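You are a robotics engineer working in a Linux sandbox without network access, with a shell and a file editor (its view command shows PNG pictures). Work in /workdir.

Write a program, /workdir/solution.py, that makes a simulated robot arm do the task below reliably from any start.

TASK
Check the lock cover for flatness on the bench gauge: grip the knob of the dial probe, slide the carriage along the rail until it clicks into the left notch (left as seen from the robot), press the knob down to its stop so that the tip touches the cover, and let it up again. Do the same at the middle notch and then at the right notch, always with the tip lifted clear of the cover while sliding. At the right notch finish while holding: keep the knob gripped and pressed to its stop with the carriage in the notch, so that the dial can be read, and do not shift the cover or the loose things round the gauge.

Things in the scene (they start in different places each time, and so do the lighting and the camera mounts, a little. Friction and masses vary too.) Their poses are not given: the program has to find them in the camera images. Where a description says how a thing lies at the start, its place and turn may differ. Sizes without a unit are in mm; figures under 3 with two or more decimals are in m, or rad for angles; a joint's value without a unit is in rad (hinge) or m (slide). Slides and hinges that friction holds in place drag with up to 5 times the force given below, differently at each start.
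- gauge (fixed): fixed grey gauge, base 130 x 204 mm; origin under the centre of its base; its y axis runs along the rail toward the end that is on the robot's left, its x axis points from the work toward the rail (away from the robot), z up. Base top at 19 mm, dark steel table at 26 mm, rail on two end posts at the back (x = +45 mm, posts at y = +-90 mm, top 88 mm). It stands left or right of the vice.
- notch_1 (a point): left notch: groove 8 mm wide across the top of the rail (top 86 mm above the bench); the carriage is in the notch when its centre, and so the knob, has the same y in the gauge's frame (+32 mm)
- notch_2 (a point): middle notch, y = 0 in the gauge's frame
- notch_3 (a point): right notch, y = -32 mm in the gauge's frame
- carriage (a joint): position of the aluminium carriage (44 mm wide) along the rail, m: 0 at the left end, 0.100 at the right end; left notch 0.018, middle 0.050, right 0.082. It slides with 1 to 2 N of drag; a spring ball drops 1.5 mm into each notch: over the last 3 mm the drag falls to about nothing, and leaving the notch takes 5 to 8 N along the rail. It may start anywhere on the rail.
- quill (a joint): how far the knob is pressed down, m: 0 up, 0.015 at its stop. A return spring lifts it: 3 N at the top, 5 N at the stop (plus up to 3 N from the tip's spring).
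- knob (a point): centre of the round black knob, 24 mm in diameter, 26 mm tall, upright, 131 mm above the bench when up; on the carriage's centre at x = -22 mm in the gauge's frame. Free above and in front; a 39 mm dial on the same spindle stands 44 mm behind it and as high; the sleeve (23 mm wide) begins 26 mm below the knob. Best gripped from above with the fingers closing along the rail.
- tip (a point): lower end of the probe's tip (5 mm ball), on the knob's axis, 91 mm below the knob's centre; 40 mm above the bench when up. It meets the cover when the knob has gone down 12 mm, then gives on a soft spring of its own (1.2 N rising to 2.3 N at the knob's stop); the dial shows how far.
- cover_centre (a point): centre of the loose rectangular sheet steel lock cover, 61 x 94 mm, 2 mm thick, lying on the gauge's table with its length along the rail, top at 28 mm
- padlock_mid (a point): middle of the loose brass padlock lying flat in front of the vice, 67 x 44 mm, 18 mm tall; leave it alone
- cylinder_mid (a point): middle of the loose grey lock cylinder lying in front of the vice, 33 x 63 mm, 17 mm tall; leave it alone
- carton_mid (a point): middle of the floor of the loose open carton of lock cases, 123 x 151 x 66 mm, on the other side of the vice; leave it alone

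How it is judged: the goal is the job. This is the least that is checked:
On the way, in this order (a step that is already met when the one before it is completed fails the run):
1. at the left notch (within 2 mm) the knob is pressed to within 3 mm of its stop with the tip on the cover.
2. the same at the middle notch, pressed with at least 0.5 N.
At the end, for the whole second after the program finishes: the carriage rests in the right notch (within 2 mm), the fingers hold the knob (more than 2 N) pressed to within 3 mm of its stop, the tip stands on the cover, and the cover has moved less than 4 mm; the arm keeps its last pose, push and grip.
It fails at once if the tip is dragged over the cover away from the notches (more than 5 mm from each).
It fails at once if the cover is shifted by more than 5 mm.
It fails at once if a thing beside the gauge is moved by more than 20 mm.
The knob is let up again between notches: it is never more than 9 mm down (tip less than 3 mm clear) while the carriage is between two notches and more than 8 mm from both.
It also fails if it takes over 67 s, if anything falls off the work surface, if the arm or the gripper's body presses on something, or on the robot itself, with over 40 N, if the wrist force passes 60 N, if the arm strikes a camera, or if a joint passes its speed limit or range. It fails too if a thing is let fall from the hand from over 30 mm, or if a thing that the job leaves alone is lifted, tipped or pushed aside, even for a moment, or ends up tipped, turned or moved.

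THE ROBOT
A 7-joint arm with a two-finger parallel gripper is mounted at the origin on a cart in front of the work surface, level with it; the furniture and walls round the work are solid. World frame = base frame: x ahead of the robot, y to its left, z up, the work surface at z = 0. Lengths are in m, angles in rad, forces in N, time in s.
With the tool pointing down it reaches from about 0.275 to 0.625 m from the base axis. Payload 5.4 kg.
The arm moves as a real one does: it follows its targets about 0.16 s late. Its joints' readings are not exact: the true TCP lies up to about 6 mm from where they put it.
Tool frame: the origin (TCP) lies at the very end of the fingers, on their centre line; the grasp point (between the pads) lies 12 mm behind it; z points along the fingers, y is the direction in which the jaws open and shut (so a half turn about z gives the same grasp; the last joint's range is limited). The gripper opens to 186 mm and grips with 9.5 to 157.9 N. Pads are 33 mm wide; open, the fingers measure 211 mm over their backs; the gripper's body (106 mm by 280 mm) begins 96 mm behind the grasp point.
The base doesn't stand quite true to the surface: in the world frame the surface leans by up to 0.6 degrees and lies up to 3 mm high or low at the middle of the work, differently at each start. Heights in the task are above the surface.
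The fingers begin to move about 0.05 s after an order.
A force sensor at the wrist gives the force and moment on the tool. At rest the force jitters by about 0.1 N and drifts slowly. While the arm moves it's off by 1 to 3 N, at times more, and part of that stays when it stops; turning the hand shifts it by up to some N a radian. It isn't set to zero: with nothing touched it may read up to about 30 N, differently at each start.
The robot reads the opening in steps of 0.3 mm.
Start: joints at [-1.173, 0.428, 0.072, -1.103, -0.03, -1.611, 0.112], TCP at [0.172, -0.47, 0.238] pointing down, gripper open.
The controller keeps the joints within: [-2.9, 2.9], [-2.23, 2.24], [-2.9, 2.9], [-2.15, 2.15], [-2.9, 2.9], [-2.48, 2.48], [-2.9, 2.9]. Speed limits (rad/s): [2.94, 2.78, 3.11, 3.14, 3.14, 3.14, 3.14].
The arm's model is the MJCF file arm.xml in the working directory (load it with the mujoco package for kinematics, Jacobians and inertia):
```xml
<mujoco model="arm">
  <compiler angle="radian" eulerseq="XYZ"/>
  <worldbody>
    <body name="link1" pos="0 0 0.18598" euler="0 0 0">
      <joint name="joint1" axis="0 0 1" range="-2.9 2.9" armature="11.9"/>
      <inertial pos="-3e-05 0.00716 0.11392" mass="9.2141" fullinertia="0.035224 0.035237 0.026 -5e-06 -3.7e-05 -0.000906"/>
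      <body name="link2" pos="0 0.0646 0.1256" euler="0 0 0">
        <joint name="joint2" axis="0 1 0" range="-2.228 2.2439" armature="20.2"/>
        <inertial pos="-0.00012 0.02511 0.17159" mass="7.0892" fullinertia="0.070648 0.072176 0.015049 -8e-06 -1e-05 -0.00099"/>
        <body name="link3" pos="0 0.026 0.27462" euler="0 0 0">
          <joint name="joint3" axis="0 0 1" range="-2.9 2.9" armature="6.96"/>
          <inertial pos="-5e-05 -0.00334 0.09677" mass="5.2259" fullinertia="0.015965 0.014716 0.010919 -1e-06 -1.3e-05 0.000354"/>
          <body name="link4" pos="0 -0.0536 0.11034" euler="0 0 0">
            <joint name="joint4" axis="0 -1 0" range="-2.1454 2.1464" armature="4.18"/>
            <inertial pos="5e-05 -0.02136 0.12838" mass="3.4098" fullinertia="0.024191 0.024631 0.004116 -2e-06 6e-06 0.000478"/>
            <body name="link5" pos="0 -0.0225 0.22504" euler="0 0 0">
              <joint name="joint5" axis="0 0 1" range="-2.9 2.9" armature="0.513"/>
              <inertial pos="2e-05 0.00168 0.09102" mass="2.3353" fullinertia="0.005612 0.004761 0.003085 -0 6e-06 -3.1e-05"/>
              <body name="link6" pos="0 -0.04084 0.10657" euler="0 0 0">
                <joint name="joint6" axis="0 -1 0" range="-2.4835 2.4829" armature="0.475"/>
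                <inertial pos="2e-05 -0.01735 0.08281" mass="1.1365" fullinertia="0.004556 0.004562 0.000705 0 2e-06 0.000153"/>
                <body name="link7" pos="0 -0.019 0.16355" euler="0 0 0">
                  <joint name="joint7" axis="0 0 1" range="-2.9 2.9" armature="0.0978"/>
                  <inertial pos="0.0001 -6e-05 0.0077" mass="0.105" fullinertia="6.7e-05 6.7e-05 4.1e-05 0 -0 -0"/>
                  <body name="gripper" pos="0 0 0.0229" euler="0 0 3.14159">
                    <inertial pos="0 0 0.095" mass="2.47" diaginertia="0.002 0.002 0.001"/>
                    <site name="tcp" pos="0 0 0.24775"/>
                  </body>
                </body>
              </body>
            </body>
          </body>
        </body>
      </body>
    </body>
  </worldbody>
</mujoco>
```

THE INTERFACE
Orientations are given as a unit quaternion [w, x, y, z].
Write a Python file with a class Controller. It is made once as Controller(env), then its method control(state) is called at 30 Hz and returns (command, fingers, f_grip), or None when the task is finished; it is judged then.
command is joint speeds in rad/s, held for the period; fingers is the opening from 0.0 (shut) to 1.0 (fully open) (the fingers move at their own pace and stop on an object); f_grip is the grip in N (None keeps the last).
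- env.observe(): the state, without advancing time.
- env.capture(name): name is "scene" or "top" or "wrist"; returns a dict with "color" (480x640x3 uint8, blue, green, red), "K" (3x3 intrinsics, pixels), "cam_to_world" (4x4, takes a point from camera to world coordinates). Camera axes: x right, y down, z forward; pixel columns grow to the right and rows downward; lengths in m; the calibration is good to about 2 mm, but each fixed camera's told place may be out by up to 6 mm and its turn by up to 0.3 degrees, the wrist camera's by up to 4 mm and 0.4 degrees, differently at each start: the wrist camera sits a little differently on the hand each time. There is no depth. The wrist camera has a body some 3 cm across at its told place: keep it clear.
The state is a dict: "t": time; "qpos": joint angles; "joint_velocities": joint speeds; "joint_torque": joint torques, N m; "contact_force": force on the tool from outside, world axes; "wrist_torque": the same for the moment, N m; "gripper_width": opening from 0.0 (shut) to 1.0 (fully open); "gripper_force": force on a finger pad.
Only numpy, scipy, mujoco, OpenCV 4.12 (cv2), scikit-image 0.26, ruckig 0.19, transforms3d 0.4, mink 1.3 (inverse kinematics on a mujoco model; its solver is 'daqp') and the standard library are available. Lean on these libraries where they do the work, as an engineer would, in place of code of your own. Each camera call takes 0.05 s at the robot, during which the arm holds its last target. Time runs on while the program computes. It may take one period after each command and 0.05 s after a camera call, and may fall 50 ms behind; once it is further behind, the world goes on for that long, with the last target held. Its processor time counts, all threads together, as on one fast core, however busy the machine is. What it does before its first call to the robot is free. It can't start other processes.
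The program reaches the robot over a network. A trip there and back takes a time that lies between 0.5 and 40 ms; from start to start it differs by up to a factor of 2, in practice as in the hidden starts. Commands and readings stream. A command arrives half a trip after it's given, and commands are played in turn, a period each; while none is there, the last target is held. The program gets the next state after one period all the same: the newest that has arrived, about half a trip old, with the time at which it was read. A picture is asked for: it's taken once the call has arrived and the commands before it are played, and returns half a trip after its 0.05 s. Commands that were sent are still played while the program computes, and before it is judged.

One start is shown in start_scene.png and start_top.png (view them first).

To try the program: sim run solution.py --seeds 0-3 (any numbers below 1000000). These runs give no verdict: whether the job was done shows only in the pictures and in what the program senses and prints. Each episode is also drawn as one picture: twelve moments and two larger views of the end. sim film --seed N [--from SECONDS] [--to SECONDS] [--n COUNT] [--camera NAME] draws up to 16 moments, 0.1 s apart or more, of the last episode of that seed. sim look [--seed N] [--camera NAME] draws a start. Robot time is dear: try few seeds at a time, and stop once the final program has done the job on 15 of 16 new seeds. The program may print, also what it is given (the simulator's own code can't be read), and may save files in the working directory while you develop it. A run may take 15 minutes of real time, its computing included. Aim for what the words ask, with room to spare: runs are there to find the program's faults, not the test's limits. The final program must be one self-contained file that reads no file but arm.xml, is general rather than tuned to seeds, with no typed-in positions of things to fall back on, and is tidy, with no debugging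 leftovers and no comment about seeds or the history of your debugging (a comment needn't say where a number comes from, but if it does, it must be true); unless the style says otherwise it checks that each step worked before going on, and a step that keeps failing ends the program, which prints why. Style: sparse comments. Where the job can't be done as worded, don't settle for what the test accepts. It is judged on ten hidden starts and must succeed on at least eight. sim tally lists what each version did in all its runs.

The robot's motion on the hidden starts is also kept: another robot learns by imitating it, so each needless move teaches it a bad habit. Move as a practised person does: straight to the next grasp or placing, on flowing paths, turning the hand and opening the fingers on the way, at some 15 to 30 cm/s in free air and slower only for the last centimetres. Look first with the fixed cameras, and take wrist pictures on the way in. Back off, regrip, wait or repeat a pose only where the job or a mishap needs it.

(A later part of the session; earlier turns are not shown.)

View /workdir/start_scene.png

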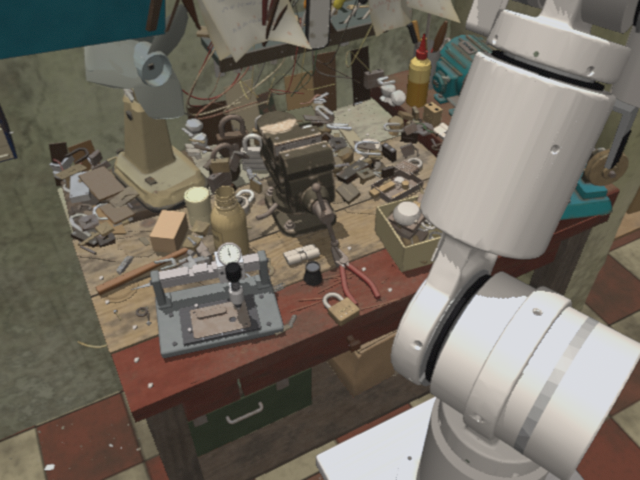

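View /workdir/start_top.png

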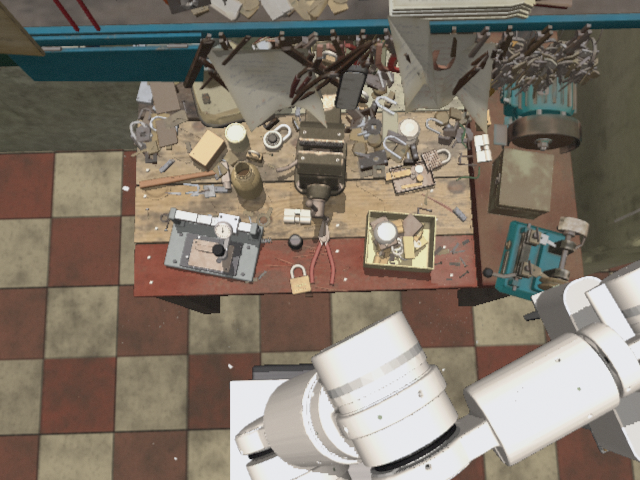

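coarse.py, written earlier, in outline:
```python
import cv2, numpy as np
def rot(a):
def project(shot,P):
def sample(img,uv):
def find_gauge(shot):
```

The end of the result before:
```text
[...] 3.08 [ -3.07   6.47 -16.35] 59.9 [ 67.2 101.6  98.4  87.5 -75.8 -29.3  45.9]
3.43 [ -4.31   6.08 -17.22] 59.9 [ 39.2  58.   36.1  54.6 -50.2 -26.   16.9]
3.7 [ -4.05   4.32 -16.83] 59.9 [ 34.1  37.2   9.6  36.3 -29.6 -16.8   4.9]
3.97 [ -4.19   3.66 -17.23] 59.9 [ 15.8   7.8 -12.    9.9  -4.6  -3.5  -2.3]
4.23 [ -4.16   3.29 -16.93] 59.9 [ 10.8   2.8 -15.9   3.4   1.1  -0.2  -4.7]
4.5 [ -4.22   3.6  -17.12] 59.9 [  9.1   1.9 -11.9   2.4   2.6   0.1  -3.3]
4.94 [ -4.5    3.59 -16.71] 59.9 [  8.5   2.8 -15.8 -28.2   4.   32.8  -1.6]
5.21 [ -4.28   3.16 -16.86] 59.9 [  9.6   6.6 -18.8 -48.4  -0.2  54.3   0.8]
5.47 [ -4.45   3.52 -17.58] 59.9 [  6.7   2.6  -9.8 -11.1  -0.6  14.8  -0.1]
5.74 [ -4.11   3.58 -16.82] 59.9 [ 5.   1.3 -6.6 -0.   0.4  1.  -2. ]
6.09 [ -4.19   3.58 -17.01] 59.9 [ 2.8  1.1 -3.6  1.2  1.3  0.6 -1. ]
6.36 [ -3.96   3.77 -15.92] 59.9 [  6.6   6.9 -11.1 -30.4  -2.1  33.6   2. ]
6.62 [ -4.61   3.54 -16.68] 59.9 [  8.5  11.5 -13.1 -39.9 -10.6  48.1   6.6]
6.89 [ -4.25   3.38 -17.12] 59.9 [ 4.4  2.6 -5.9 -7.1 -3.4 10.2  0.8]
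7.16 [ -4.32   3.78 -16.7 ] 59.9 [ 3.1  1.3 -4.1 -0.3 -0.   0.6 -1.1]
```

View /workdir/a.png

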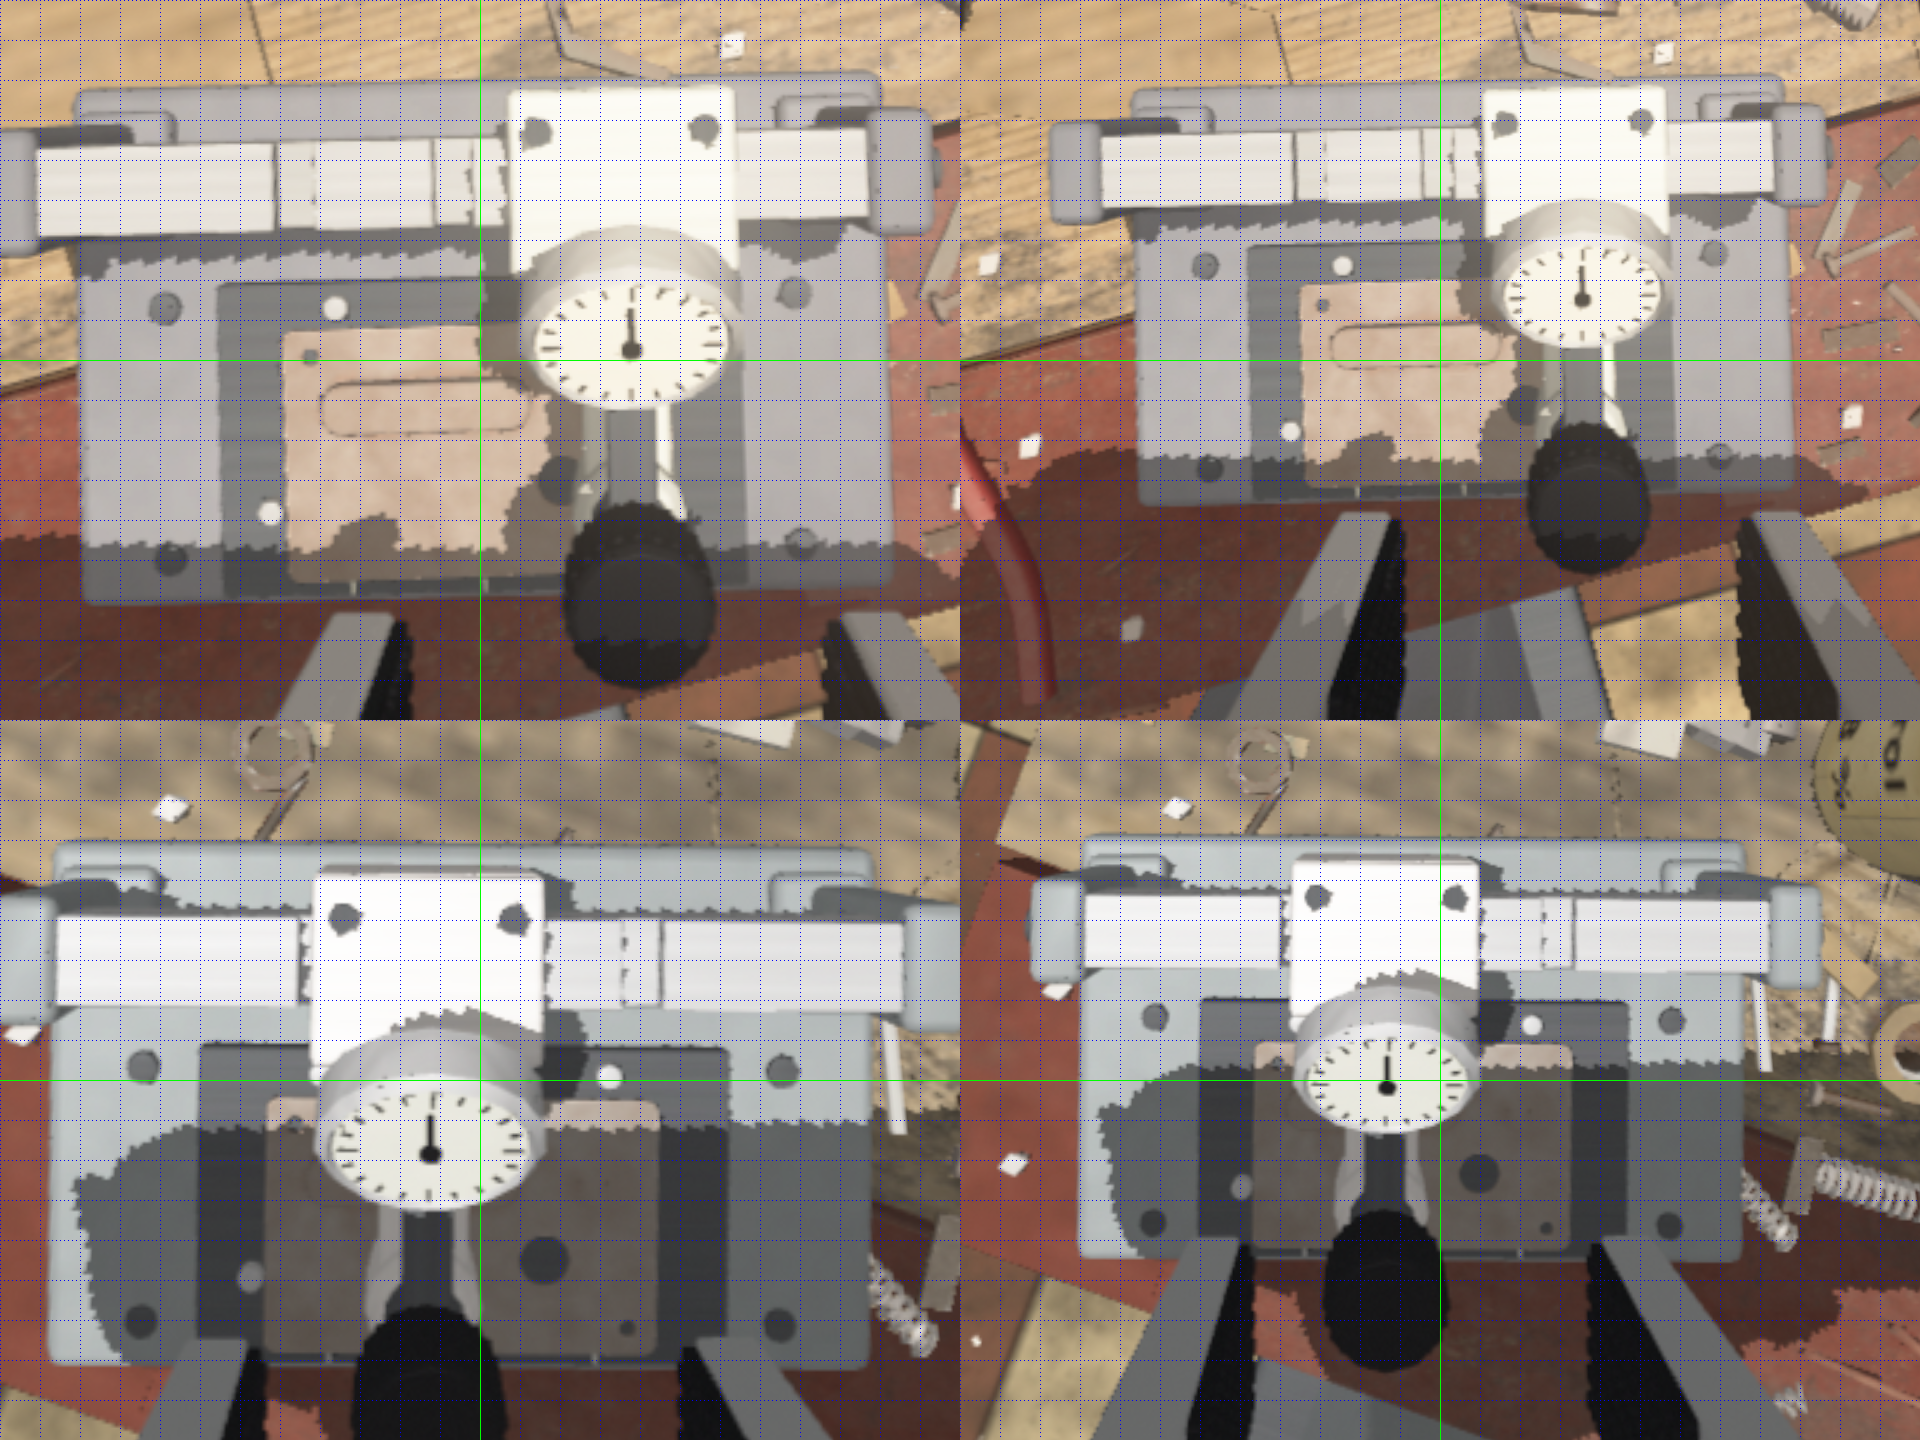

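```bash
cd /workdir; cat > cal.py <<'E'
from coarse import *
import pickle,glob
from scipy.optimize import least_squares
from scipy.spatial.transform import Rotation as Rt
D0=dict(bz=.017,rw=.009,rl=.084,ty=.0645,tx=.019,cz=.098,cx=.063,kz=.143,kr=.012,dx=.021,dz=.135,dt=.55,dr=.0185,hx=.018,hz=.14,sx=.056,sy=.016,sr=.003)
def line(a,b,n):
    a,b=np.array(a),np.array(b); return np.linspace(a,b,n),np.tile((b-a)/np.linalg.norm(b-a),(n,1))
def arc(c,r,a0,a1,n,tilt=0):
    t=np.radians(np.linspace(a0,a1,n));ex=np.array([np.cos(tilt),0,np.sin(tilt)]);ey=np.array([0,1.,0])
    return c+r*(np.outer(np.cos(t),ex)+np.outer(np.sin(t),ey)),np.outer(-np.sin(t),ex)+np.outer(np.cos(t),ey)
def model(d):
    g=type('o',(),d);F=[];M=[]
    for s in (1,-1):
        F+=[line((.065,s*.003,g.bz),(.065,s*.095,g.bz),12),line((-.058,s*.102,g.bz),(.02,s*.102,g.bz),14),line((-.065,s*.07,g.bz),(-.065,s*.097,g.bz),6),
            line((.045-g.rw,s*.003,.086),(.045-g.rw,s*.08,.086),12),line((.045+g.rw,s*.003,.086),(.045+g.rw,s*.08,.086),12),line((.038,s*g.rl,.087),(.052,s*g.rl,.087),10),
            line((-.05,s*g.ty,.026),(.012,s*g.ty,.026),8)]
        M+=[line((.056,s*.022,g.cz),(.061,s*.022,g.cz),4),line((.028,s*.022,g.cz),(.034,s*.022,g.cz),4),arc((g.sx,s*g.sy,g.cz+.001),g.sr,0,315,8)]
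    M+=[line((g.cx,-.018,g.cz),(g.cx,.018,g.cz),6),arc((-.022,0,g.kz),g.kr,80,280,16),arc((g.dx,0,g.dz),g.dr,110,250,14,g.dt),arc((g.hx,0,g.hz),.0017,60,300,6,g.dt)]
    P=np.vstack([a for a,_ in F+M]);T=np.vstack([a for _,a in F+M]);mv=np.arange(len(P))>=sum(len(a) for a,_ in F)
    return P,T,mv
def place(p,P,mv): return Rt.from_euler('xyz',p[3:6]).apply(P+np.outer(mv*p[6],[0,1,0]))+p[:3]
def match(s,img,p,P,T,mv,r):
    u=project(s,place(p,P,mv));t=project(s,place(p,P+1e-3*T,mv))-u;t/=np.linalg.norm(t,axis=1)[:,None];n=t[:,::-1]*[1,-1]
    k=np.arange(-r,r+.01,.25)
    q=u[:,None]+k[None,:,None]*n[:,None]
    g=np.linalg.norm(sample(img,q+.75*n[:,None])-sample(img,q-.75*n[:,None]),axis=2)
    i=(g*np.exp(-.5*(k/r)**2)).argmax(1);ar=np.arange(len(u))
    hid=~mv&(P[:,0]>.03)&(abs(P[:,1]-p[6])<.028)
    ok=(g[ar,i]>.3)&~hid
    return q[ar,i],n,ok
if __name__=='__main__':
    V=[]
    for f in sorted(glob.glob('d/p_*')):
        log,shots,(x,y,a,c)=pickle.load(open(f,'rb'))
        w=[s for s in shots if s['name']=='wrist'][1:]
        if y>0: w=w[1:]
        for s in w: V.append([s,cv2.GaussianBlur(np.sqrt(s['color'].astype('f4')),(0,0),.7),np.array([x,y,0,0,0,a,c])])
    d=dict(D0);P,T,mv=model(d)
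    for v in V:
        for r in (12,8,6,4,3):
            q,n,ok=match(*v,P,T,mv,r);p0=v[2]
            v[2]=least_squares(lambda p:np.r_[((project(v[0],place(p,P,mv))-q)*n).sum(1)[ok],p[3:5]/.003],p0,loss='cauchy',f_scale=r/4,x_scale=[1,1,1,10,10,10,1]).x
    ks=list(d)
    for r in (5,4,3,3,2,2):
        P,T,mv=model(d);ms=[match(*v,P,T,mv,r) for v in V]
        def res(z):
            P,T,mv=model(dict(zip(ks,z)));o=[(z[:len(ks)]-list(D0.values()))/[.3 if k=='dt' else .01 for k in ks]]
            for j,(v,(q,n,ok)) in enumerate(zip(V,ms)):
                p=z[len(ks)+7*j:][:7];o.append(((project(v[0],place(p,P,mv))-q)*n).sum(1)[ok])
            return np.concatenate(o)
        z=least_squares(res,np.r_[list(d.values()),np.concatenate([v[2] for v in V])],loss='cauchy',f_scale=.5,x_scale='jac').x
        d=dict(zip(ks,z))
        for j,v in enumerate(V): v[2]=z[len(ks)+7*j:][:7]
    print({k:round(float(v),4) for k,v in d.items()})
    np.set_printoptions(suppress=True)
    P,T,mv=model(d);out=[]
    for v in V:
        print((v[2]*1000).round(1))
        im=cv2.resize(v[0]['color'],None,fx=3,fy=3,interpolation=cv2.INTER_CUBIC)
        for u in project(v[0],place(v[2],P,mv)): cv2.circle(im,tuple(((u+.5)*3-.5).round().astype(int)),2,(0,0,255),-1)
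        out.append(im[240:1020,0:1650])
    cv2.imwrite('a.png',np.vstack([out[0],out[4],out[-1]]))
E
python cal.py
```

View /workdir/a.png

```text
{'bz': 0.0196, 'rw': 0.0089, 'rl': 0.0841, 'ty': 0.0649, 'tx': 0.019, 'cz': 0.0987, 'cx': 0.0634, 'kz': 0.1425, 'kr': 0.0124, 'dx': 0.0199, 'dz': 0.133, 'dt': 0.6938, 'dr': 0.0176, 'hx': 0.0192, 'hz': 0.1327, 'sx': 0.0553, 'sy': 0.0162, 'sr': 0.0029}
[ 446.6 -226.9   -3.5   -0.1  -16.5 -237.3  -34. ]
[ 445.7 -227.8   -3.9    2.4  -18.4 -237.   -34.1]
[ 445.  -228.4   -3.6    1.2  -17.4 -236.9  -34.1]
[ 445.3 -228.6   -3.     1.9  -18.3 -236.7  -34.1]
[ 445.2 -228.5   -2.5    1.3  -16.4 -237.5  -34.2]
[446.7 235.4   1.3  10.1 -19.3 356.6  10.9]
[447.2 234.4   1.5  11.4 -21.2 356.5  10.8]
[447.4 234.4   1.9  11.5 -22.  356.4  10.8]
[447.7 234.3   2.4  11.6 -23.2 355.9  10.8]
```

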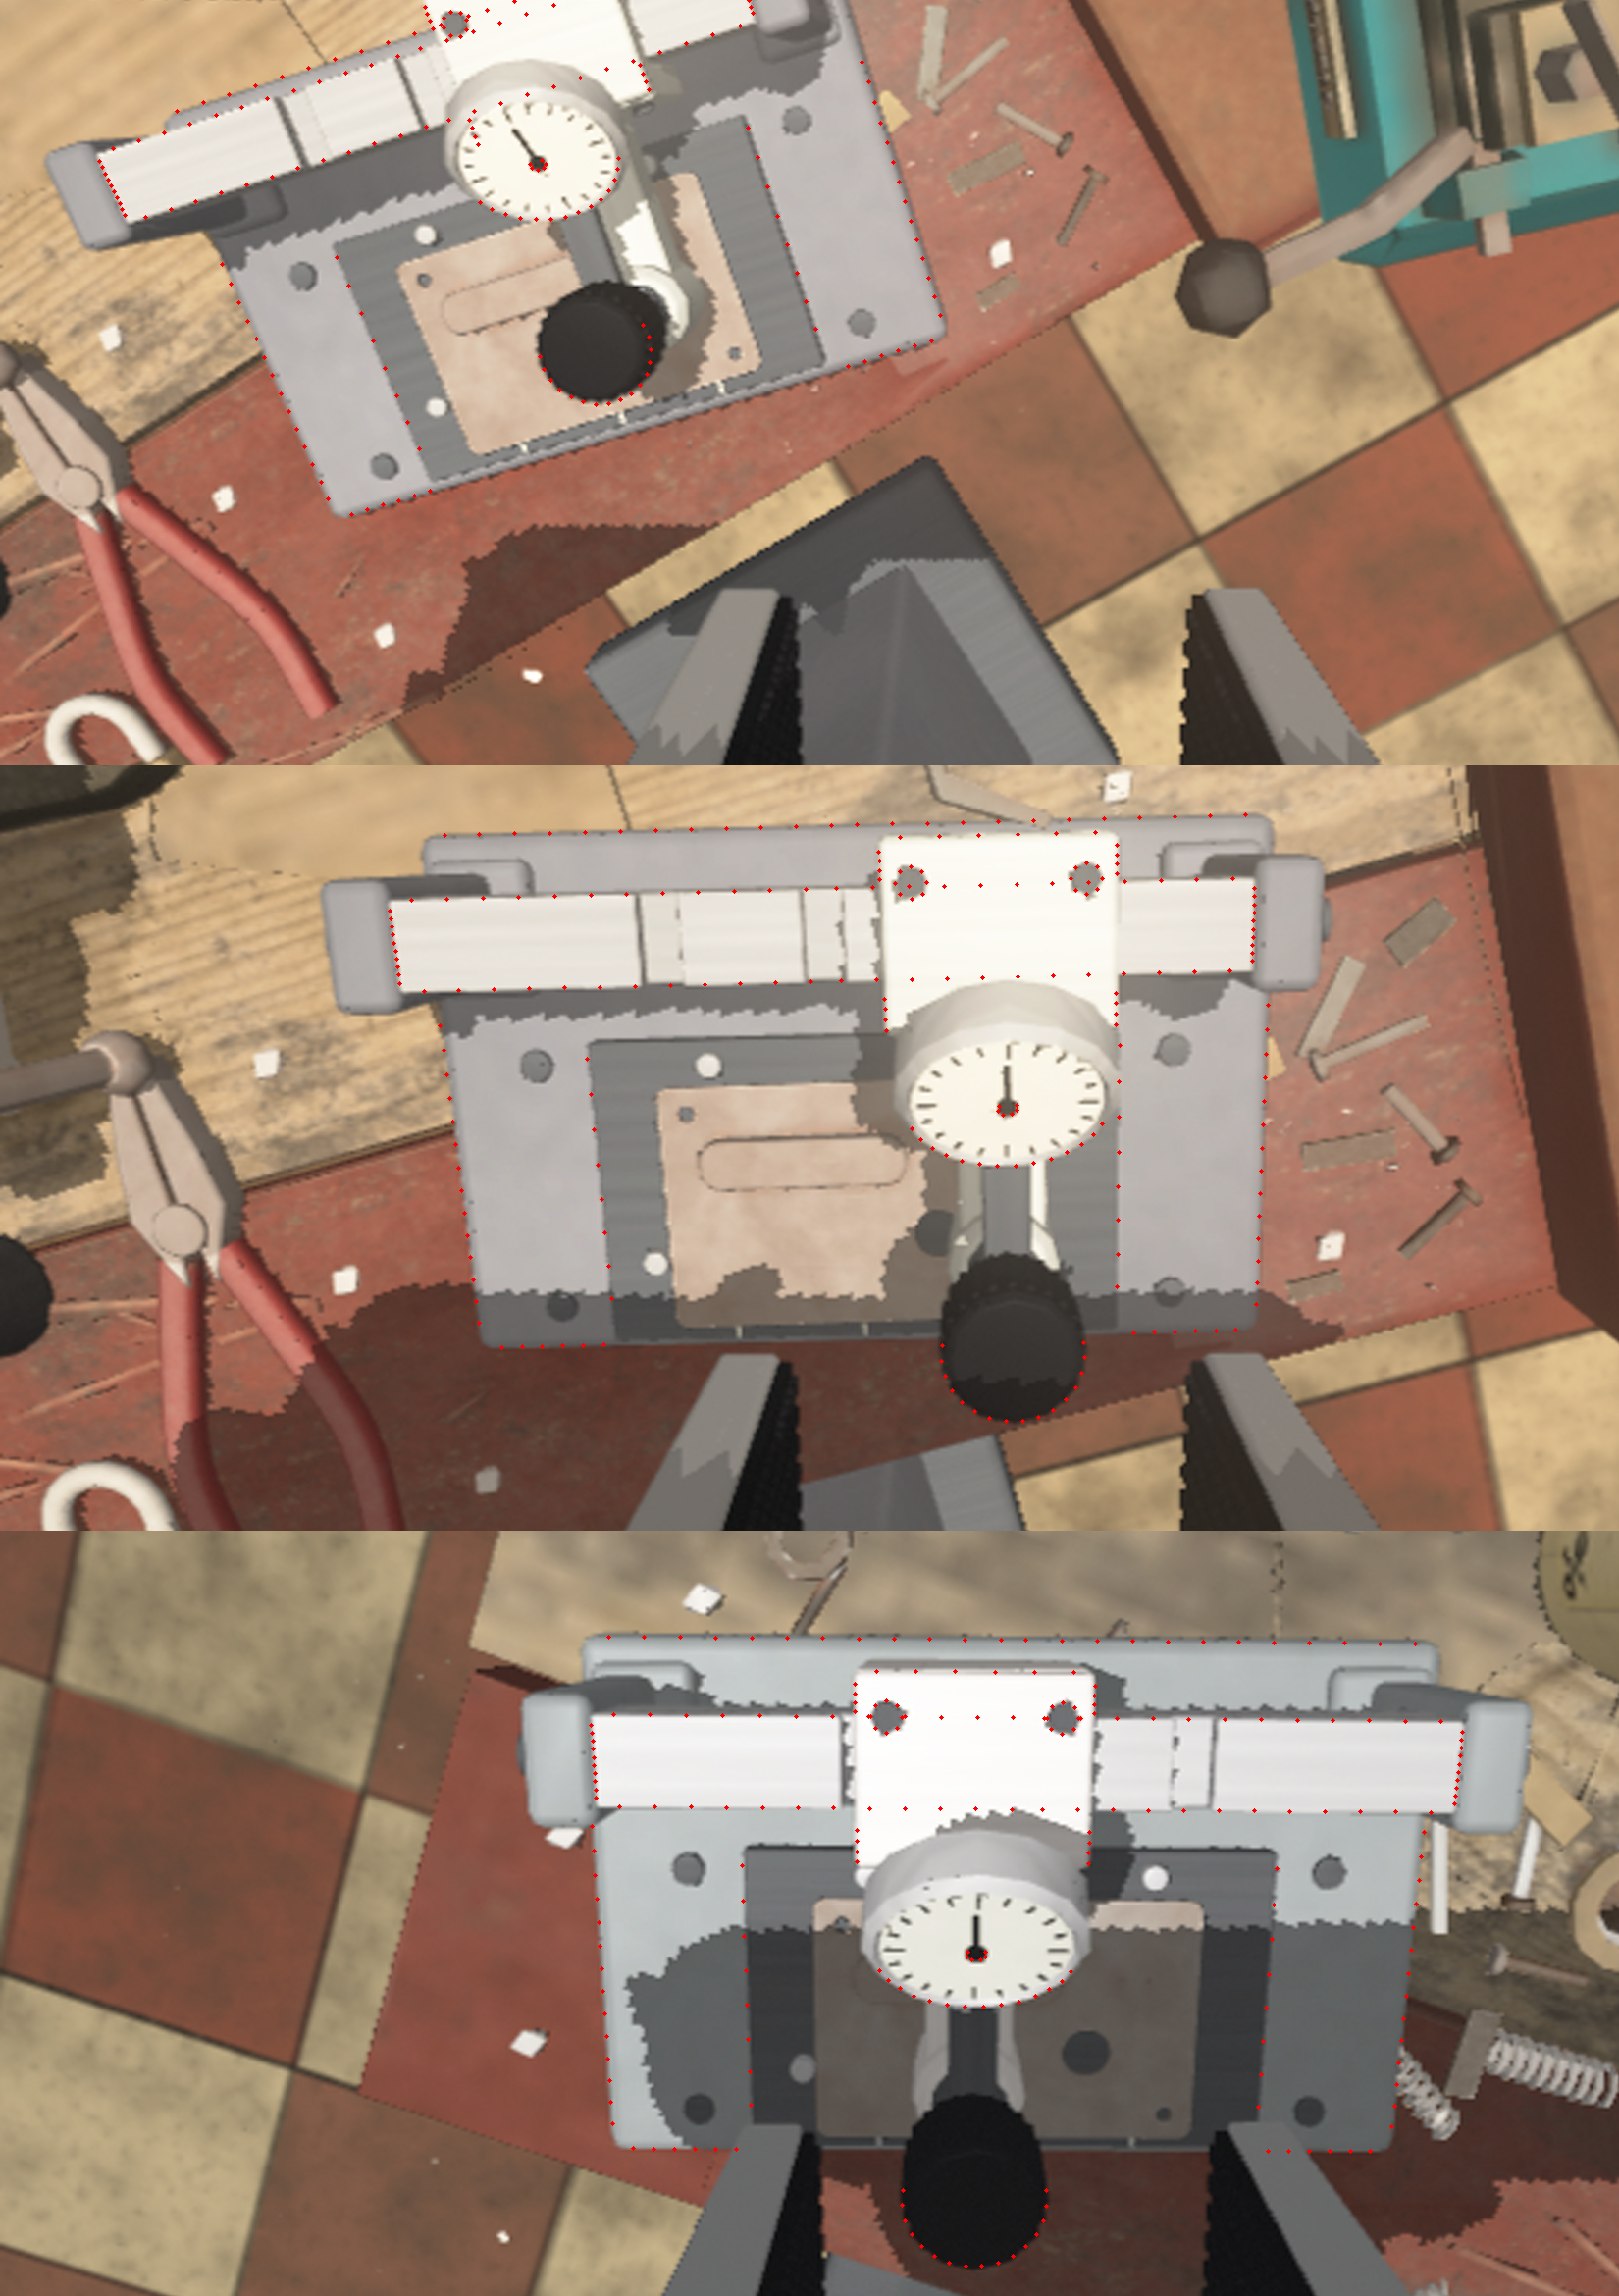

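```bash
cd /workdir; cat > solution.py <<'E'
"""Check the lock cover on the bench gauge: press the dial probe at each of the three notches."""
from collections import deque

import cv2
import mink
import mujoco
import numpy as np
from ruckig import InputParameter, OutputParameter, Result, Ruckig, Synchronization
from scipy.optimize import least_squares
from scipy.spatial.transform import Rotation

DT = 1 / 30
FULL_OPENING = 0.186
APPROACH_OPENING = 0.060
GRIP_FORCE = 40.0

# Gauge frame, m.
NOTCHES = (("left", 0.032), ("middle", 0.0), ("right", -0.032))
KNOB_X, KNOB_Z, KNOB_DIAMETER = -0.022, 0.131, 0.024
GRIP_Z = KNOB_Z - 0.010
VIEW_Z = 0.190
STROKE = 0.015
CARRIAGE_RANGE = np.arange(-0.054, 0.0541, 0.0005)

NOTCH_TOLERANCE = 0.0008
STOP_FORCE = 12.0  # the two springs give at most 8 N
FORCE_LIMIT = 45.0


class Failure(Exception):
    pass


def turn(yaw):
    return Rotation.from_euler("z", yaw).as_matrix()


def project(shot, points):
    pose = shot["cam_to_world"]
    rays = (points - pose[:3, 3]) @ pose[:3, :3] @ shot["K"].T
    return rays[..., :2] / rays[..., 2:]


def sample(image, pixels):
    return cv2.remap(image, pixels.astype(np.float32), None, cv2.INTER_LINEAR,
                     borderMode=cv2.BORDER_REPLICATE)


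def soften(shot):
    """Blurred square root of the picture, which evens out contrast in light and shade."""
    return cv2.GaussianBlur(np.sqrt(shot["color"].astype(np.float32)), (0, 0), 0.7)


def line(start, end, count):
    along = np.subtract(end, start)
    return np.linspace(start, end, count), np.tile(along / np.linalg.norm(along), (count, 1))


def arc(centre, radius, first, last, count, tilt=0.0):
    angle = np.radians(np.linspace(first, last, count))[:, None]
    u, v = np.array([np.cos(tilt), 0, np.sin(tilt)]), np.array([0, 1, 0])
    return centre + radius * (np.cos(angle) * u + np.sin(angle) * v), np.cos(angle) * v - np.sin(angle) * u


def gauge_edges():
    """Points and tangents of the gauge's edges, and which of them ride on the carriage."""
    fixed, riding = [], []
    for s in (1, -1):
        fixed += [line((0.065, s * 0.003, 0.019), (0.065, s * 0.095, 0.019), 12),  # base
                  line((-0.058, s * 0.102, 0.019), (0.020, s * 0.102, 0.019), 14),
                  line((-0.065, s * 0.070, 0.019), (-0.065, s * 0.097, 0.019), 6),
                  line((-0.050, s * 0.065, 0.026), (0.012, s * 0.065, 0.026), 8),  # table
                  line((0.036, s * 0.003, 0.086), (0.036, s * 0.080, 0.086), 12),  # rail
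                  line((0.054, s * 0.003, 0.086), (0.054, s * 0.080, 0.086), 12),
                  line((0.038, s * 0.084, 0.087), (0.052, s * 0.084, 0.087), 10)]
        riding += [line((0.056, s * 0.022, 0.0987), (0.061, s * 0.022, 0.0987), 4),  # carriage
                   line((0.028, s * 0.022, 0.0987), (0.034, s * 0.022, 0.0987), 4),
                   arc((0.0553, s * 0.016, 0.0997), 0.003, 0, 315, 8)]  # its screws
    riding += [line((0.0634, -0.018, 0.0987), (0.0634, 0.018, 0.0987), 6),
               arc((KNOB_X, 0, 0.1425), 0.0124, 80, 280, 16),
               arc((0.0199, 0, 0.133), 0.0176, 110, 250, 14, tilt=0.7),  # dial
               arc((0.0192, 0, 0.1327), 0.0017, 60, 300, 6, tilt=0.7)]  # its hub
    points, tangents = (np.vstack(part) for part in zip(*fixed, *riding))
    return points, tangents, np.arange(len(points)) >= sum(len(p) for p, _ in fixed)


POINTS, TANGENTS, RIDING = gauge_edges()


class Gauge:
    """Origin, roll, pitch and yaw of the gauge, and the carriage's y in its frame."""

    def __init__(self, values):
        self.values = np.array(values, float)
        self.origin, self.yaw, self.carriage = self.values[:3], self.values[5], self.values[6]
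        self.axes = Rotation.from_euler("xyz", self.values[3:6]).as_matrix()

    def to_world(self, points):
        return np.asarray(points) @ self.axes.T + self.origin

    def above_knob(self, z):
        return self.to_world([KNOB_X, self.carriage, z])

    def edge_points(self):
        return self.to_world(POINTS + np.outer(RIDING, [0, self.carriage, 0]))

    def edge_pixels(self, shot):
        return edge_pixels(shot, self.edge_points(), TANGENTS @ self.axes.T)


def edge_pixels(shot, points, tangents):
    pixels = project(shot, points)
    along = project(shot, points + 1e-3 * tangents) - pixels
    return pixels, along[:, ::-1] * [1, -1] / np.linalg.norm(along, axis=1, keepdims=True)


def edge_strength(image, pixels, normals):
    step = 0.75 * normals[:, None]
    return np.linalg.norm(sample(image, pixels + step) - sample(image, pixels - step), axis=2)


def best_shift(image, pixels, normals, shifts):
    """Index of the shift that lays the most edge points on edges in the picture."""
    return np.minimum(edge_strength(image, pixels[:, None] + shifts, normals), 1.5).sum(0).argmax()


def find_gauge(shot):
    """Rough pose from an overhead picture: a cool grey rectangle on the warm-coloured bench."""
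    cell = 0.003
    xs, ys = np.arange(0.15, 0.75, cell), np.arange(-0.55, 0.55, cell)
    plane = np.stack(np.meshgrid(xs, ys, [0.019], indexing="ij"), -1)[:, :, 0]
    blue, _, red = cv2.split(sample(shot["color"], project(shot, plane)).astype(np.float32))
    cool = (blue - red) / (blue + red + 10)
    grey = np.clip((cool + 0.09) / 0.07, 0, 1) * (cool < 0.2)
    span = np.arange(-48, 49) * cell
    window = np.stack(np.meshgrid(span, span, [0.0], indexing="ij"), -1)[:, :, 0]
    found = []
    for yaw in np.radians(np.arange(-45, 46, 3)):
        u, v, _ = np.moveaxis(window @ turn(yaw), -1, 0)
        outside = np.maximum(abs(u) - 0.065, abs(v) - 0.102)
        base = (outside < 0) & ((abs(u + 0.015) > 0.035) | (abs(v) > 0.05))
        bench = (outside > 0) & (outside < 0.015) & (u < 0.04)
        score = cv2.filter2D(grey, -1, base / base.sum() - bench / bench.sum(),
                             borderType=cv2.BORDER_CONSTANT)
        i, j = np.unravel_index(score.argmax(), score.shape)
        found.append((score[i, j], xs[i], ys[j], yaw))
    score, x, y, yaw = max(found)
    if score < 0.4:
        return None

    gauge = Gauge([x, y, 0, 0, 0, yaw, 0])
    brightness = shot["color"].mean(2).astype(np.float32)

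    def along_rail(centre, radius):
        disc = np.vstack([arc(centre, k * radius, 0, 340, 18)[0] for k in (0.4, 0.7, 1)])
        discs = disc + np.outer(CARRIAGE_RANGE, [0, 1, 0])[:, None]
        return sample(brightness, project(shot, gauge.to_world(discs))).mean(1)

    dial, knob = along_rail((0.020, 0, 0.135), 0.015), along_rail((KNOB_X, 0, 0.140), 0.011)
    return Gauge([x, y, 0, 0, 0, yaw, CARRIAGE_RANGE[(dial - 2 * knob).argmax()]])


def fit_gauge(shot, image, guess):
    """Fit the edge model to a wrist picture; None if too few of its edges are found."""
    values = guess.values.copy()
    coarse = cv2.GaussianBlur(image, (0, 0), 1.2) * 2
    pixels, normals = guess.edge_pixels(shot)
    span = np.arange(-0.024, 0.0241, 0.0015)
    moves = np.stack(np.meshgrid(span, span, [0.0]), -1).reshape(-1, 3)
    points = guess.edge_points()[~RIDING]
    shifts = project(shot, points[:, None] + moves) - pixels[~RIDING, None]
    values[:3] += moves[best_shift(coarse, pixels[~RIDING], normals[~RIDING], shifts)]

    for reach, use_riding in ((7, False), (4, False), (3, True), (2, True)):
        gauge = Gauge(values)
        if reach == 3:
            pixels, normals = gauge.edge_pixels(shot)
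            moves = np.outer(CARRIAGE_RANGE - gauge.carriage, gauge.axes[:, 1])
            shifts = project(shot, gauge.edge_points()[RIDING, None] + moves) - pixels[RIDING, None]
            values[6] = CARRIAGE_RANGE[best_shift(coarse, pixels[RIDING], normals[RIDING], shifts)]
            gauge = Gauge(values)
        pixels, normals = gauge.edge_pixels(shot)
        offsets = np.arange(-reach, reach + 0.1, 0.25)
        strength = edge_strength(image, pixels[:, None] + offsets[:, None] * normals[:, None], normals)
        best = (strength * np.exp(-0.5 * (offsets / reach) ** 2)).argmax(1)
        edges = pixels + offsets[best, None] * normals
        hidden = ~RIDING & (POINTS[:, 0] > 0.03) & (abs(POINTS[:, 1] - gauge.carriage) < 0.028)
        seen = (strength.max(1) > 0.3) & ~hidden & (use_riding | ~RIDING)

        def misses(v):
            return ((project(shot, Gauge(v).edge_points()) - edges) * normals).sum(1)

        values = least_squares(lambda v: np.r_[misses(v)[seen], v[3:5] / 0.01, v[6] - gauge.carriage],
                               values, loss="soft_l1", f_scale=reach / 8, x_scale=[1, 1, 1, 10, 10, 10, 1],
                               max_nfev=6).x
    matched = seen & (abs(misses(values)) < 0.8)
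    fit = Gauge(values)
    fit.quality = matched[~RIDING & ~hidden].mean(), matched[RIDING].mean()
    return fit if min(fit.quality) > 0.5 else None


def finger_offset(shot, image, mount, opening):
    """How far along the tool's y the fingers appear off centre, which is the camera's mounting error."""
    in_tool = {"K": shot["K"], "cam_to_world": mount}
    offsets = np.arange(-0.008, 0.0081, 0.0001)
    brightness = image.mean(2)
    contrast = 0
    for s in (1, -1):
        y = s * (opening / 2 + 0.0035)
        points, tangents = line((0.0125, y, -0.004), (0.0165, y, -0.030), 16)
        pixels = project(in_tool, points[:, None] + np.outer(offsets, [0, 1, 0]))
        step = sample(brightness, pixels + [s, 0]) - sample(brightness, pixels - [s, 0])
        contrast = np.append(contrast, offsets[step.mean(0).argmax()])
    return contrast[1:]


class Ramp:
    """Jerk-limited motion of a few coordinates, whose goal may change on the way."""

    def __init__(self, position):
        count = len(position)
        self.planner, self.plan, self.out = Ruckig(count, DT), InputParameter(count), OutputParameter(count)
        self.plan.synchronization = Synchronization.Phase
        self.plan.current_position = list(position)
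        self.position, self.time_left = np.array(position, float), 0.0

    def go(self, goal, speed, acceleration):
        self.plan.target_position = list(goal)
        self.plan.max_velocity = list(np.broadcast_to(speed, len(goal)))
        self.plan.max_acceleration = list(np.broadcast_to(acceleration, len(goal)))
        self.plan.max_jerk = [6 * a for a in self.plan.max_acceleration]
        self.time_left = np.inf

    def advance(self):
        if self.time_left > 0:
            working = self.planner.update(self.plan, self.out) == Result.Working
            self.out.pass_to_input(self.plan)
            self.position = np.array(self.out.new_position)
            self.time_left = self.out.trajectory.duration - self.out.time if working else 0.0
        return self.position


class Controller:
    def __init__(self, env):
        self.env = env
        model = mujoco.MjModel.from_xml_path("arm.xml")
        self.target, self.reading = mink.Configuration(model), mink.Configuration(model)
        self.tool_task = mink.FrameTask("tcp", "site", position_cost=1.0, orientation_cost=0.5)
        self.elbow_task = mink.PostureTask(model, cost=[0, 0, 0.1, 0, 0, 0, 0])
        self.limits = [mink.ConfigurationLimit(model),
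                       mink.VelocityLimit(model, {model.joint(i).name: 1.5 for i in range(model.njnt)})]

        self.state = env.observe()
        self.target.update(self.state["qpos"])
        self.elbow_task.set_target(self.state["qpos"])
        self.opening = FULL_OPENING
        self.forces = deque([self.state["contact_force"]], maxlen=4)
        self.force_zero = None
        self.job = self.run()

    def control(self, state):
        self.state = state
        self.forces.append(state["contact_force"])
        try:
            return next(self.job, None)
        except Failure as reason:
            print(f"Stopped: {reason}")
            return None

    def tool_pose(self):
        self.reading.update(self.state["qpos"])
        return self.reading.get_transform_frame_to_world("tcp", "site").as_matrix()

    def command(self, position, yaw):
        before = self.target.q
        pointing_down = mink.SO3.from_matrix(turn(yaw) @ np.diag([1.0, -1.0, -1.0]))
        self.tool_task.set_target(mink.SE3.from_rotation_and_translation(pointing_down, position))
        speeds = mink.solve_ik(self.target, [self.tool_task, self.elbow_task], DT, "daqp", 1e-6,
                               limits=self.limits)
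        self.target.integrate_inplace(speeds, DT)
        return (self.target.q - before) / DT, self.opening / FULL_OPENING, GRIP_FORCE

    def run(self):
        yield from self.approach(self.survey())
        yield from self.grip()
        for name, notch in NOTCHES:
            yield from self.slide(name, notch)
            yield from self.press(name)
            if notch != NOTCHES[-1][1]:
                yield from self.release()
        print("Done: holding the knob at its stop in the right notch")

    def survey(self):
        for _ in range(3):
            gauge = find_gauge(self.env.capture("top"))
            if gauge is not None:
                return gauge
        raise Failure("the gauge is not in the top camera's picture")

    def approach(self, rough):
        start = self.tool_pose()
        mount = np.linalg.inv(start) @ self.env.capture("wrist")["cam_to_world"]
        level = Ramp([*start[:2, 3], np.arctan2(start[1, 0], start[0, 0])])
        height = Ramp([start[2, 3]])

        def fly():
            x, y, yaw = level.advance()
            return self.command(np.array([x, y, *height.advance()]), yaw)

        view = rough.above_knob(VIEW_Z)
        level.go([*view[:2], rough.yaw], (0.28, 0.28, 1.0), (0.5, 0.5, 2.0))
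        self.opening = APPROACH_OPENING
        while level.time_left > 0.9:
            yield fly()
        height.go([view[2] - 0.015], 0.07, 0.3)
        while level.time_left > 0.2:
            yield fly()

        for _ in range(3):
            shot = self.env.capture("wrist")
            image = soften(shot)
            self.gauge = fit_gauge(shot, image, rough)
            if self.gauge is not None:
                break
            for _ in range(12):
                yield fly()
        else:
            raise Failure("the gauge is not recognised in the wrist camera's picture")

        self.off = finger_offset(shot, image, mount, APPROACH_OPENING)
        goal = self.gauge.above_knob(GRIP_Z) + self.off.mean() * self.gauge.axes[:, 1]
        level.go([*goal[:2], self.gauge.yaw], (0.1, 0.1, 0.5), (0.5, 0.5, 2.0))
        height.go([goal[2]], 0.09, 0.3)
        zero = np.mean(self.forces, 0)
        while level.time_left > 0 or height.time_left > 0:
            if np.linalg.norm(self.state["contact_force"] - zero) > 15:
                raise Failure("the fingers struck something on the way down to the knob")
            yield fly()

        self.anchor = goal
        self.path = Ramp([0.0, 0.0])  # along the rail and up, from the anchor
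        self.give = np.zeros(3)

    def force(self):
        return (self.state["contact_force"] - self.force_zero) @ self.frame()

    def frame(self):
        rail = self.gauge.axes[:, 1]
        return np.column_stack([np.cross(rail, [0, 0, 1]), rail, [0, 0, 1]])

    def follow(self, yielding=(1, 0, 0)):
        """One period along the path, giving way to force on the chosen axes."""
        if self.force_zero is not None:
            force = self.force()
            if np.linalg.norm(force) > FORCE_LIMIT:
                raise Failure(f"the knob resists with {np.linalg.norm(force):.0f} N")
            self.give += DT * 2e-4 * np.multiply(yielding, force - np.clip(force, -1.5, 1.5))
        offset = self.give + [0, *self.path.advance()]
        return self.command(self.anchor + self.frame() @ offset, self.gauge.yaw)

    def hold(self, seconds, yielding=(1, 0, 0)):
        for _ in range(round(seconds / DT)):
            yield self.follow(yielding)

    def move(self, along, up, speed, acceleration, yielding=(1, 0, 0)):
        self.path.go([along, up], speed, acceleration)
        while self.path.time_left > 0:
            yield self.follow(yielding)

    def holds_knob(self):
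        width = self.state["gripper_width"] * FULL_OPENING
        return abs(width - KNOB_DIAMETER) < 0.004 and self.state["gripper_force"] > 0.5 * GRIP_FORCE

    def grip(self):
        for self.opening in np.linspace(APPROACH_OPENING, KNOB_DIAMETER + 0.006, 7):
            yield self.follow()
        self.force_zero = np.mean(self.forces, 0)
        for _ in range(45):
            self.opening = max(self.opening - 0.002, 0.0)
            yield self.follow((1, 1, 0))
            if self.holds_knob():
                self.opening = 0.0
                self.carriage = self.gauge.carriage
                return
        raise Failure("the fingers did not close on the knob")

    def see_carriage(self):
        for _ in range(3):
            shot = self.env.capture("wrist")
            fit = fit_gauge(shot, soften(shot), self.gauge)
            if fit is not None:
                return fit.carriage
        raise Failure("the carriage is not recognised in the wrist camera's picture")

    def slide(self, name, notch):
        for _ in range(4):
            along = self.path.position[0] + notch - self.carriage
            yield from self.move(along, 0.0, 0.08, 0.25, (1, 0, 1))
            yield from self.hold(0.3, (1, 0, 1))
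            self.carriage = self.see_carriage()
            if abs(self.carriage - notch) < NOTCH_TOLERANCE:
                return
        raise Failure(f"the carriage stays {1000 * abs(self.carriage - notch):.1f} mm from the {name} notch")

    def press(self, name):
        along = self.path.position[0]
        top = self.tool_pose()[2, 3]
        yield from self.move(along, -STROKE + 0.001, 0.04, 0.2)
        self.path.go([along, -STROKE - 0.01], 0.005, 0.1)
        while self.force()[2] < STOP_FORCE and self.path.time_left > 0:
            yield self.follow()
        self.path = Ramp(self.path.position)
        yield from self.hold(0.5)
        print(name, top - self.tool_pose()[2, 3], self.force())

    def release(self):
        yield from self.move(self.path.position[0], 0.0, 0.05, 0.25)
E
cat > dev.py <<'E'
exec(open('/workdir/solution.py').read())
import pickle,time
_Base=Controller
_fit=fit_gauge
def fit_gauge(shot,image,guess):
    t=time.process_time();r=_fit(shot,image,guess)
    print('fit',None if r is None else ((r.values*1000).round(1).tolist(),np.round(getattr(r,'quality',0),2)),round(time.process_time()-t,3)); return r
class Env:
    def __init__(s,e): s.e=e;s.shots=[];s.t=0
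    def observe(s): return s.e.observe()
    def capture(s,n):
        d=s.e.capture(n);s.shots.append(dict(d,name=n,t=s.t));return d
class Controller(_Base):
    def __init__(s,env):
        s.log=[];super().__init__(Env(env))
    def control(s,st):
        s.env.t=st['t'];r=super().control(st)
        s.log.append(dict(st,tgt=s.target.get_transform_frame_to_world('tcp','site').as_matrix(),tool=s.tool_pose(),give=getattr(s,'give',np.zeros(3)).copy()))
        if r is None:
            g=getattr(s,'gauge',None); n=f"d/r_{time.time():.2f}.pkl"; print(n,getattr(s,'off',None))
            pickle.dump(dict(log=s.log,shots=s.env.shots,g=None if g is None else g.values,zero=s.force_zero,anchor=getattr(s,'anchor',None)),open(n,'wb'))
        return r
E
cat > t2.py <<'E'
from solution import *
import pickle,glob,time
np.set_printoptions(suppress=True,precision=4)
for f in sorted(glob.glob('d/p_*')):
    log,shots,_=pickle.load(open(f,'rb'))
    g=find_gauge(shots[0]);print(g.values)
    mount=np.array([[-0.0002,-0.9599,-0.2802,0.0904],[1,-.0002,-.0002,-.008],[.0001,-.2802,.9599,-.2085],[0,0,0,1]])
    for s in [s for s in shots if s['name']=='wrist'][1:]:
        t=time.time();im=soften(s);r=fit_gauge(s,im,g);print(r and (r.values*1000,r.quality),time.time()-t,finger_offset(s,im,mount,.06))
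E
python t2.py
```

```text
[ 0.438  -0.226   0.      0.      0.     -0.2618 -0.034 ]
(array([ 446.5885, -226.9111,   -3.2523,    1.8144,  -16.4865, -236.8402,
        -33.9588]), (np.float64(0.936), np.float64(0.8378378378378378))) 0.06134295463562012 [-0.0049 -0.0012]
(array([ 445.5774, -227.8011,   -3.549 ,    2.6213,  -17.3992, -237.1124,
        -34.018 ]), (np.float64(0.96), np.float64(0.9594594594594594))) 0.05143094062805176 [-0.0049 -0.0011]
(array([ 444.8209, -228.4381,   -3.2647,    0.8547,  -15.2979, -237.1984,
        -34.1182]), (np.float64(0.944), np.float64(0.972972972972973))) 0.05719447135925293 [-0.0049 -0.0012]
(array([ 445.4805, -228.5344,   -2.9651,    3.6709,  -20.3927, -236.0765,
        -33.9435]), (np.float64(0.912), np.float64(0.9459459459459459))) 0.05617856979370117 [-0.0049 -0.0012]
(array([ 445.1182, -228.5698,   -2.2156,    1.1297,  -15.0387, -237.5263,
        -34.1109]), (np.float64(0.936), np.float64(0.9594594594594594))) 0.049139976501464844 [-0.0048 -0.0012]
[0.456  0.23   0.     0.     0.     0.3142 0.0105]
None 0.055426597595214844 [-0.002   0.0027]
(array([446.6623, 235.3552,   1.6012,  11.3028, -18.3421, 356.8086,
        11.0282]), (np.float64(0.96), np.float64(0.8918918918918919))) 0.05381131172180176 [-0.002   0.0027]
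(array([447.0844, 234.3961,   1.7974,  11.1488, -19.8929, 356.5998,
        10.7692]), (np.float64(0.926829268292683), np.float64(0.972972972972973))) 0.04454541206359863 [-0.002   0.0027]
(array([447.3612, 234.3078,   2.2282,  10.4992, -20.4298, 356.6038,
        10.7262]), (np.float64(0.959349593495935), np.float64(0.9864864864864865))) 0.049456119537353516 [-0.0019  0.0027]
(array([447.6416, 234.3188,   2.7484,  11.2977, -21.5128, 356.2141,
        10.7457]), (np.float64(0.9512195121951219), np.float64(0.972972972972973))) 0.052811384201049805 [-0.002   0.0027]
```

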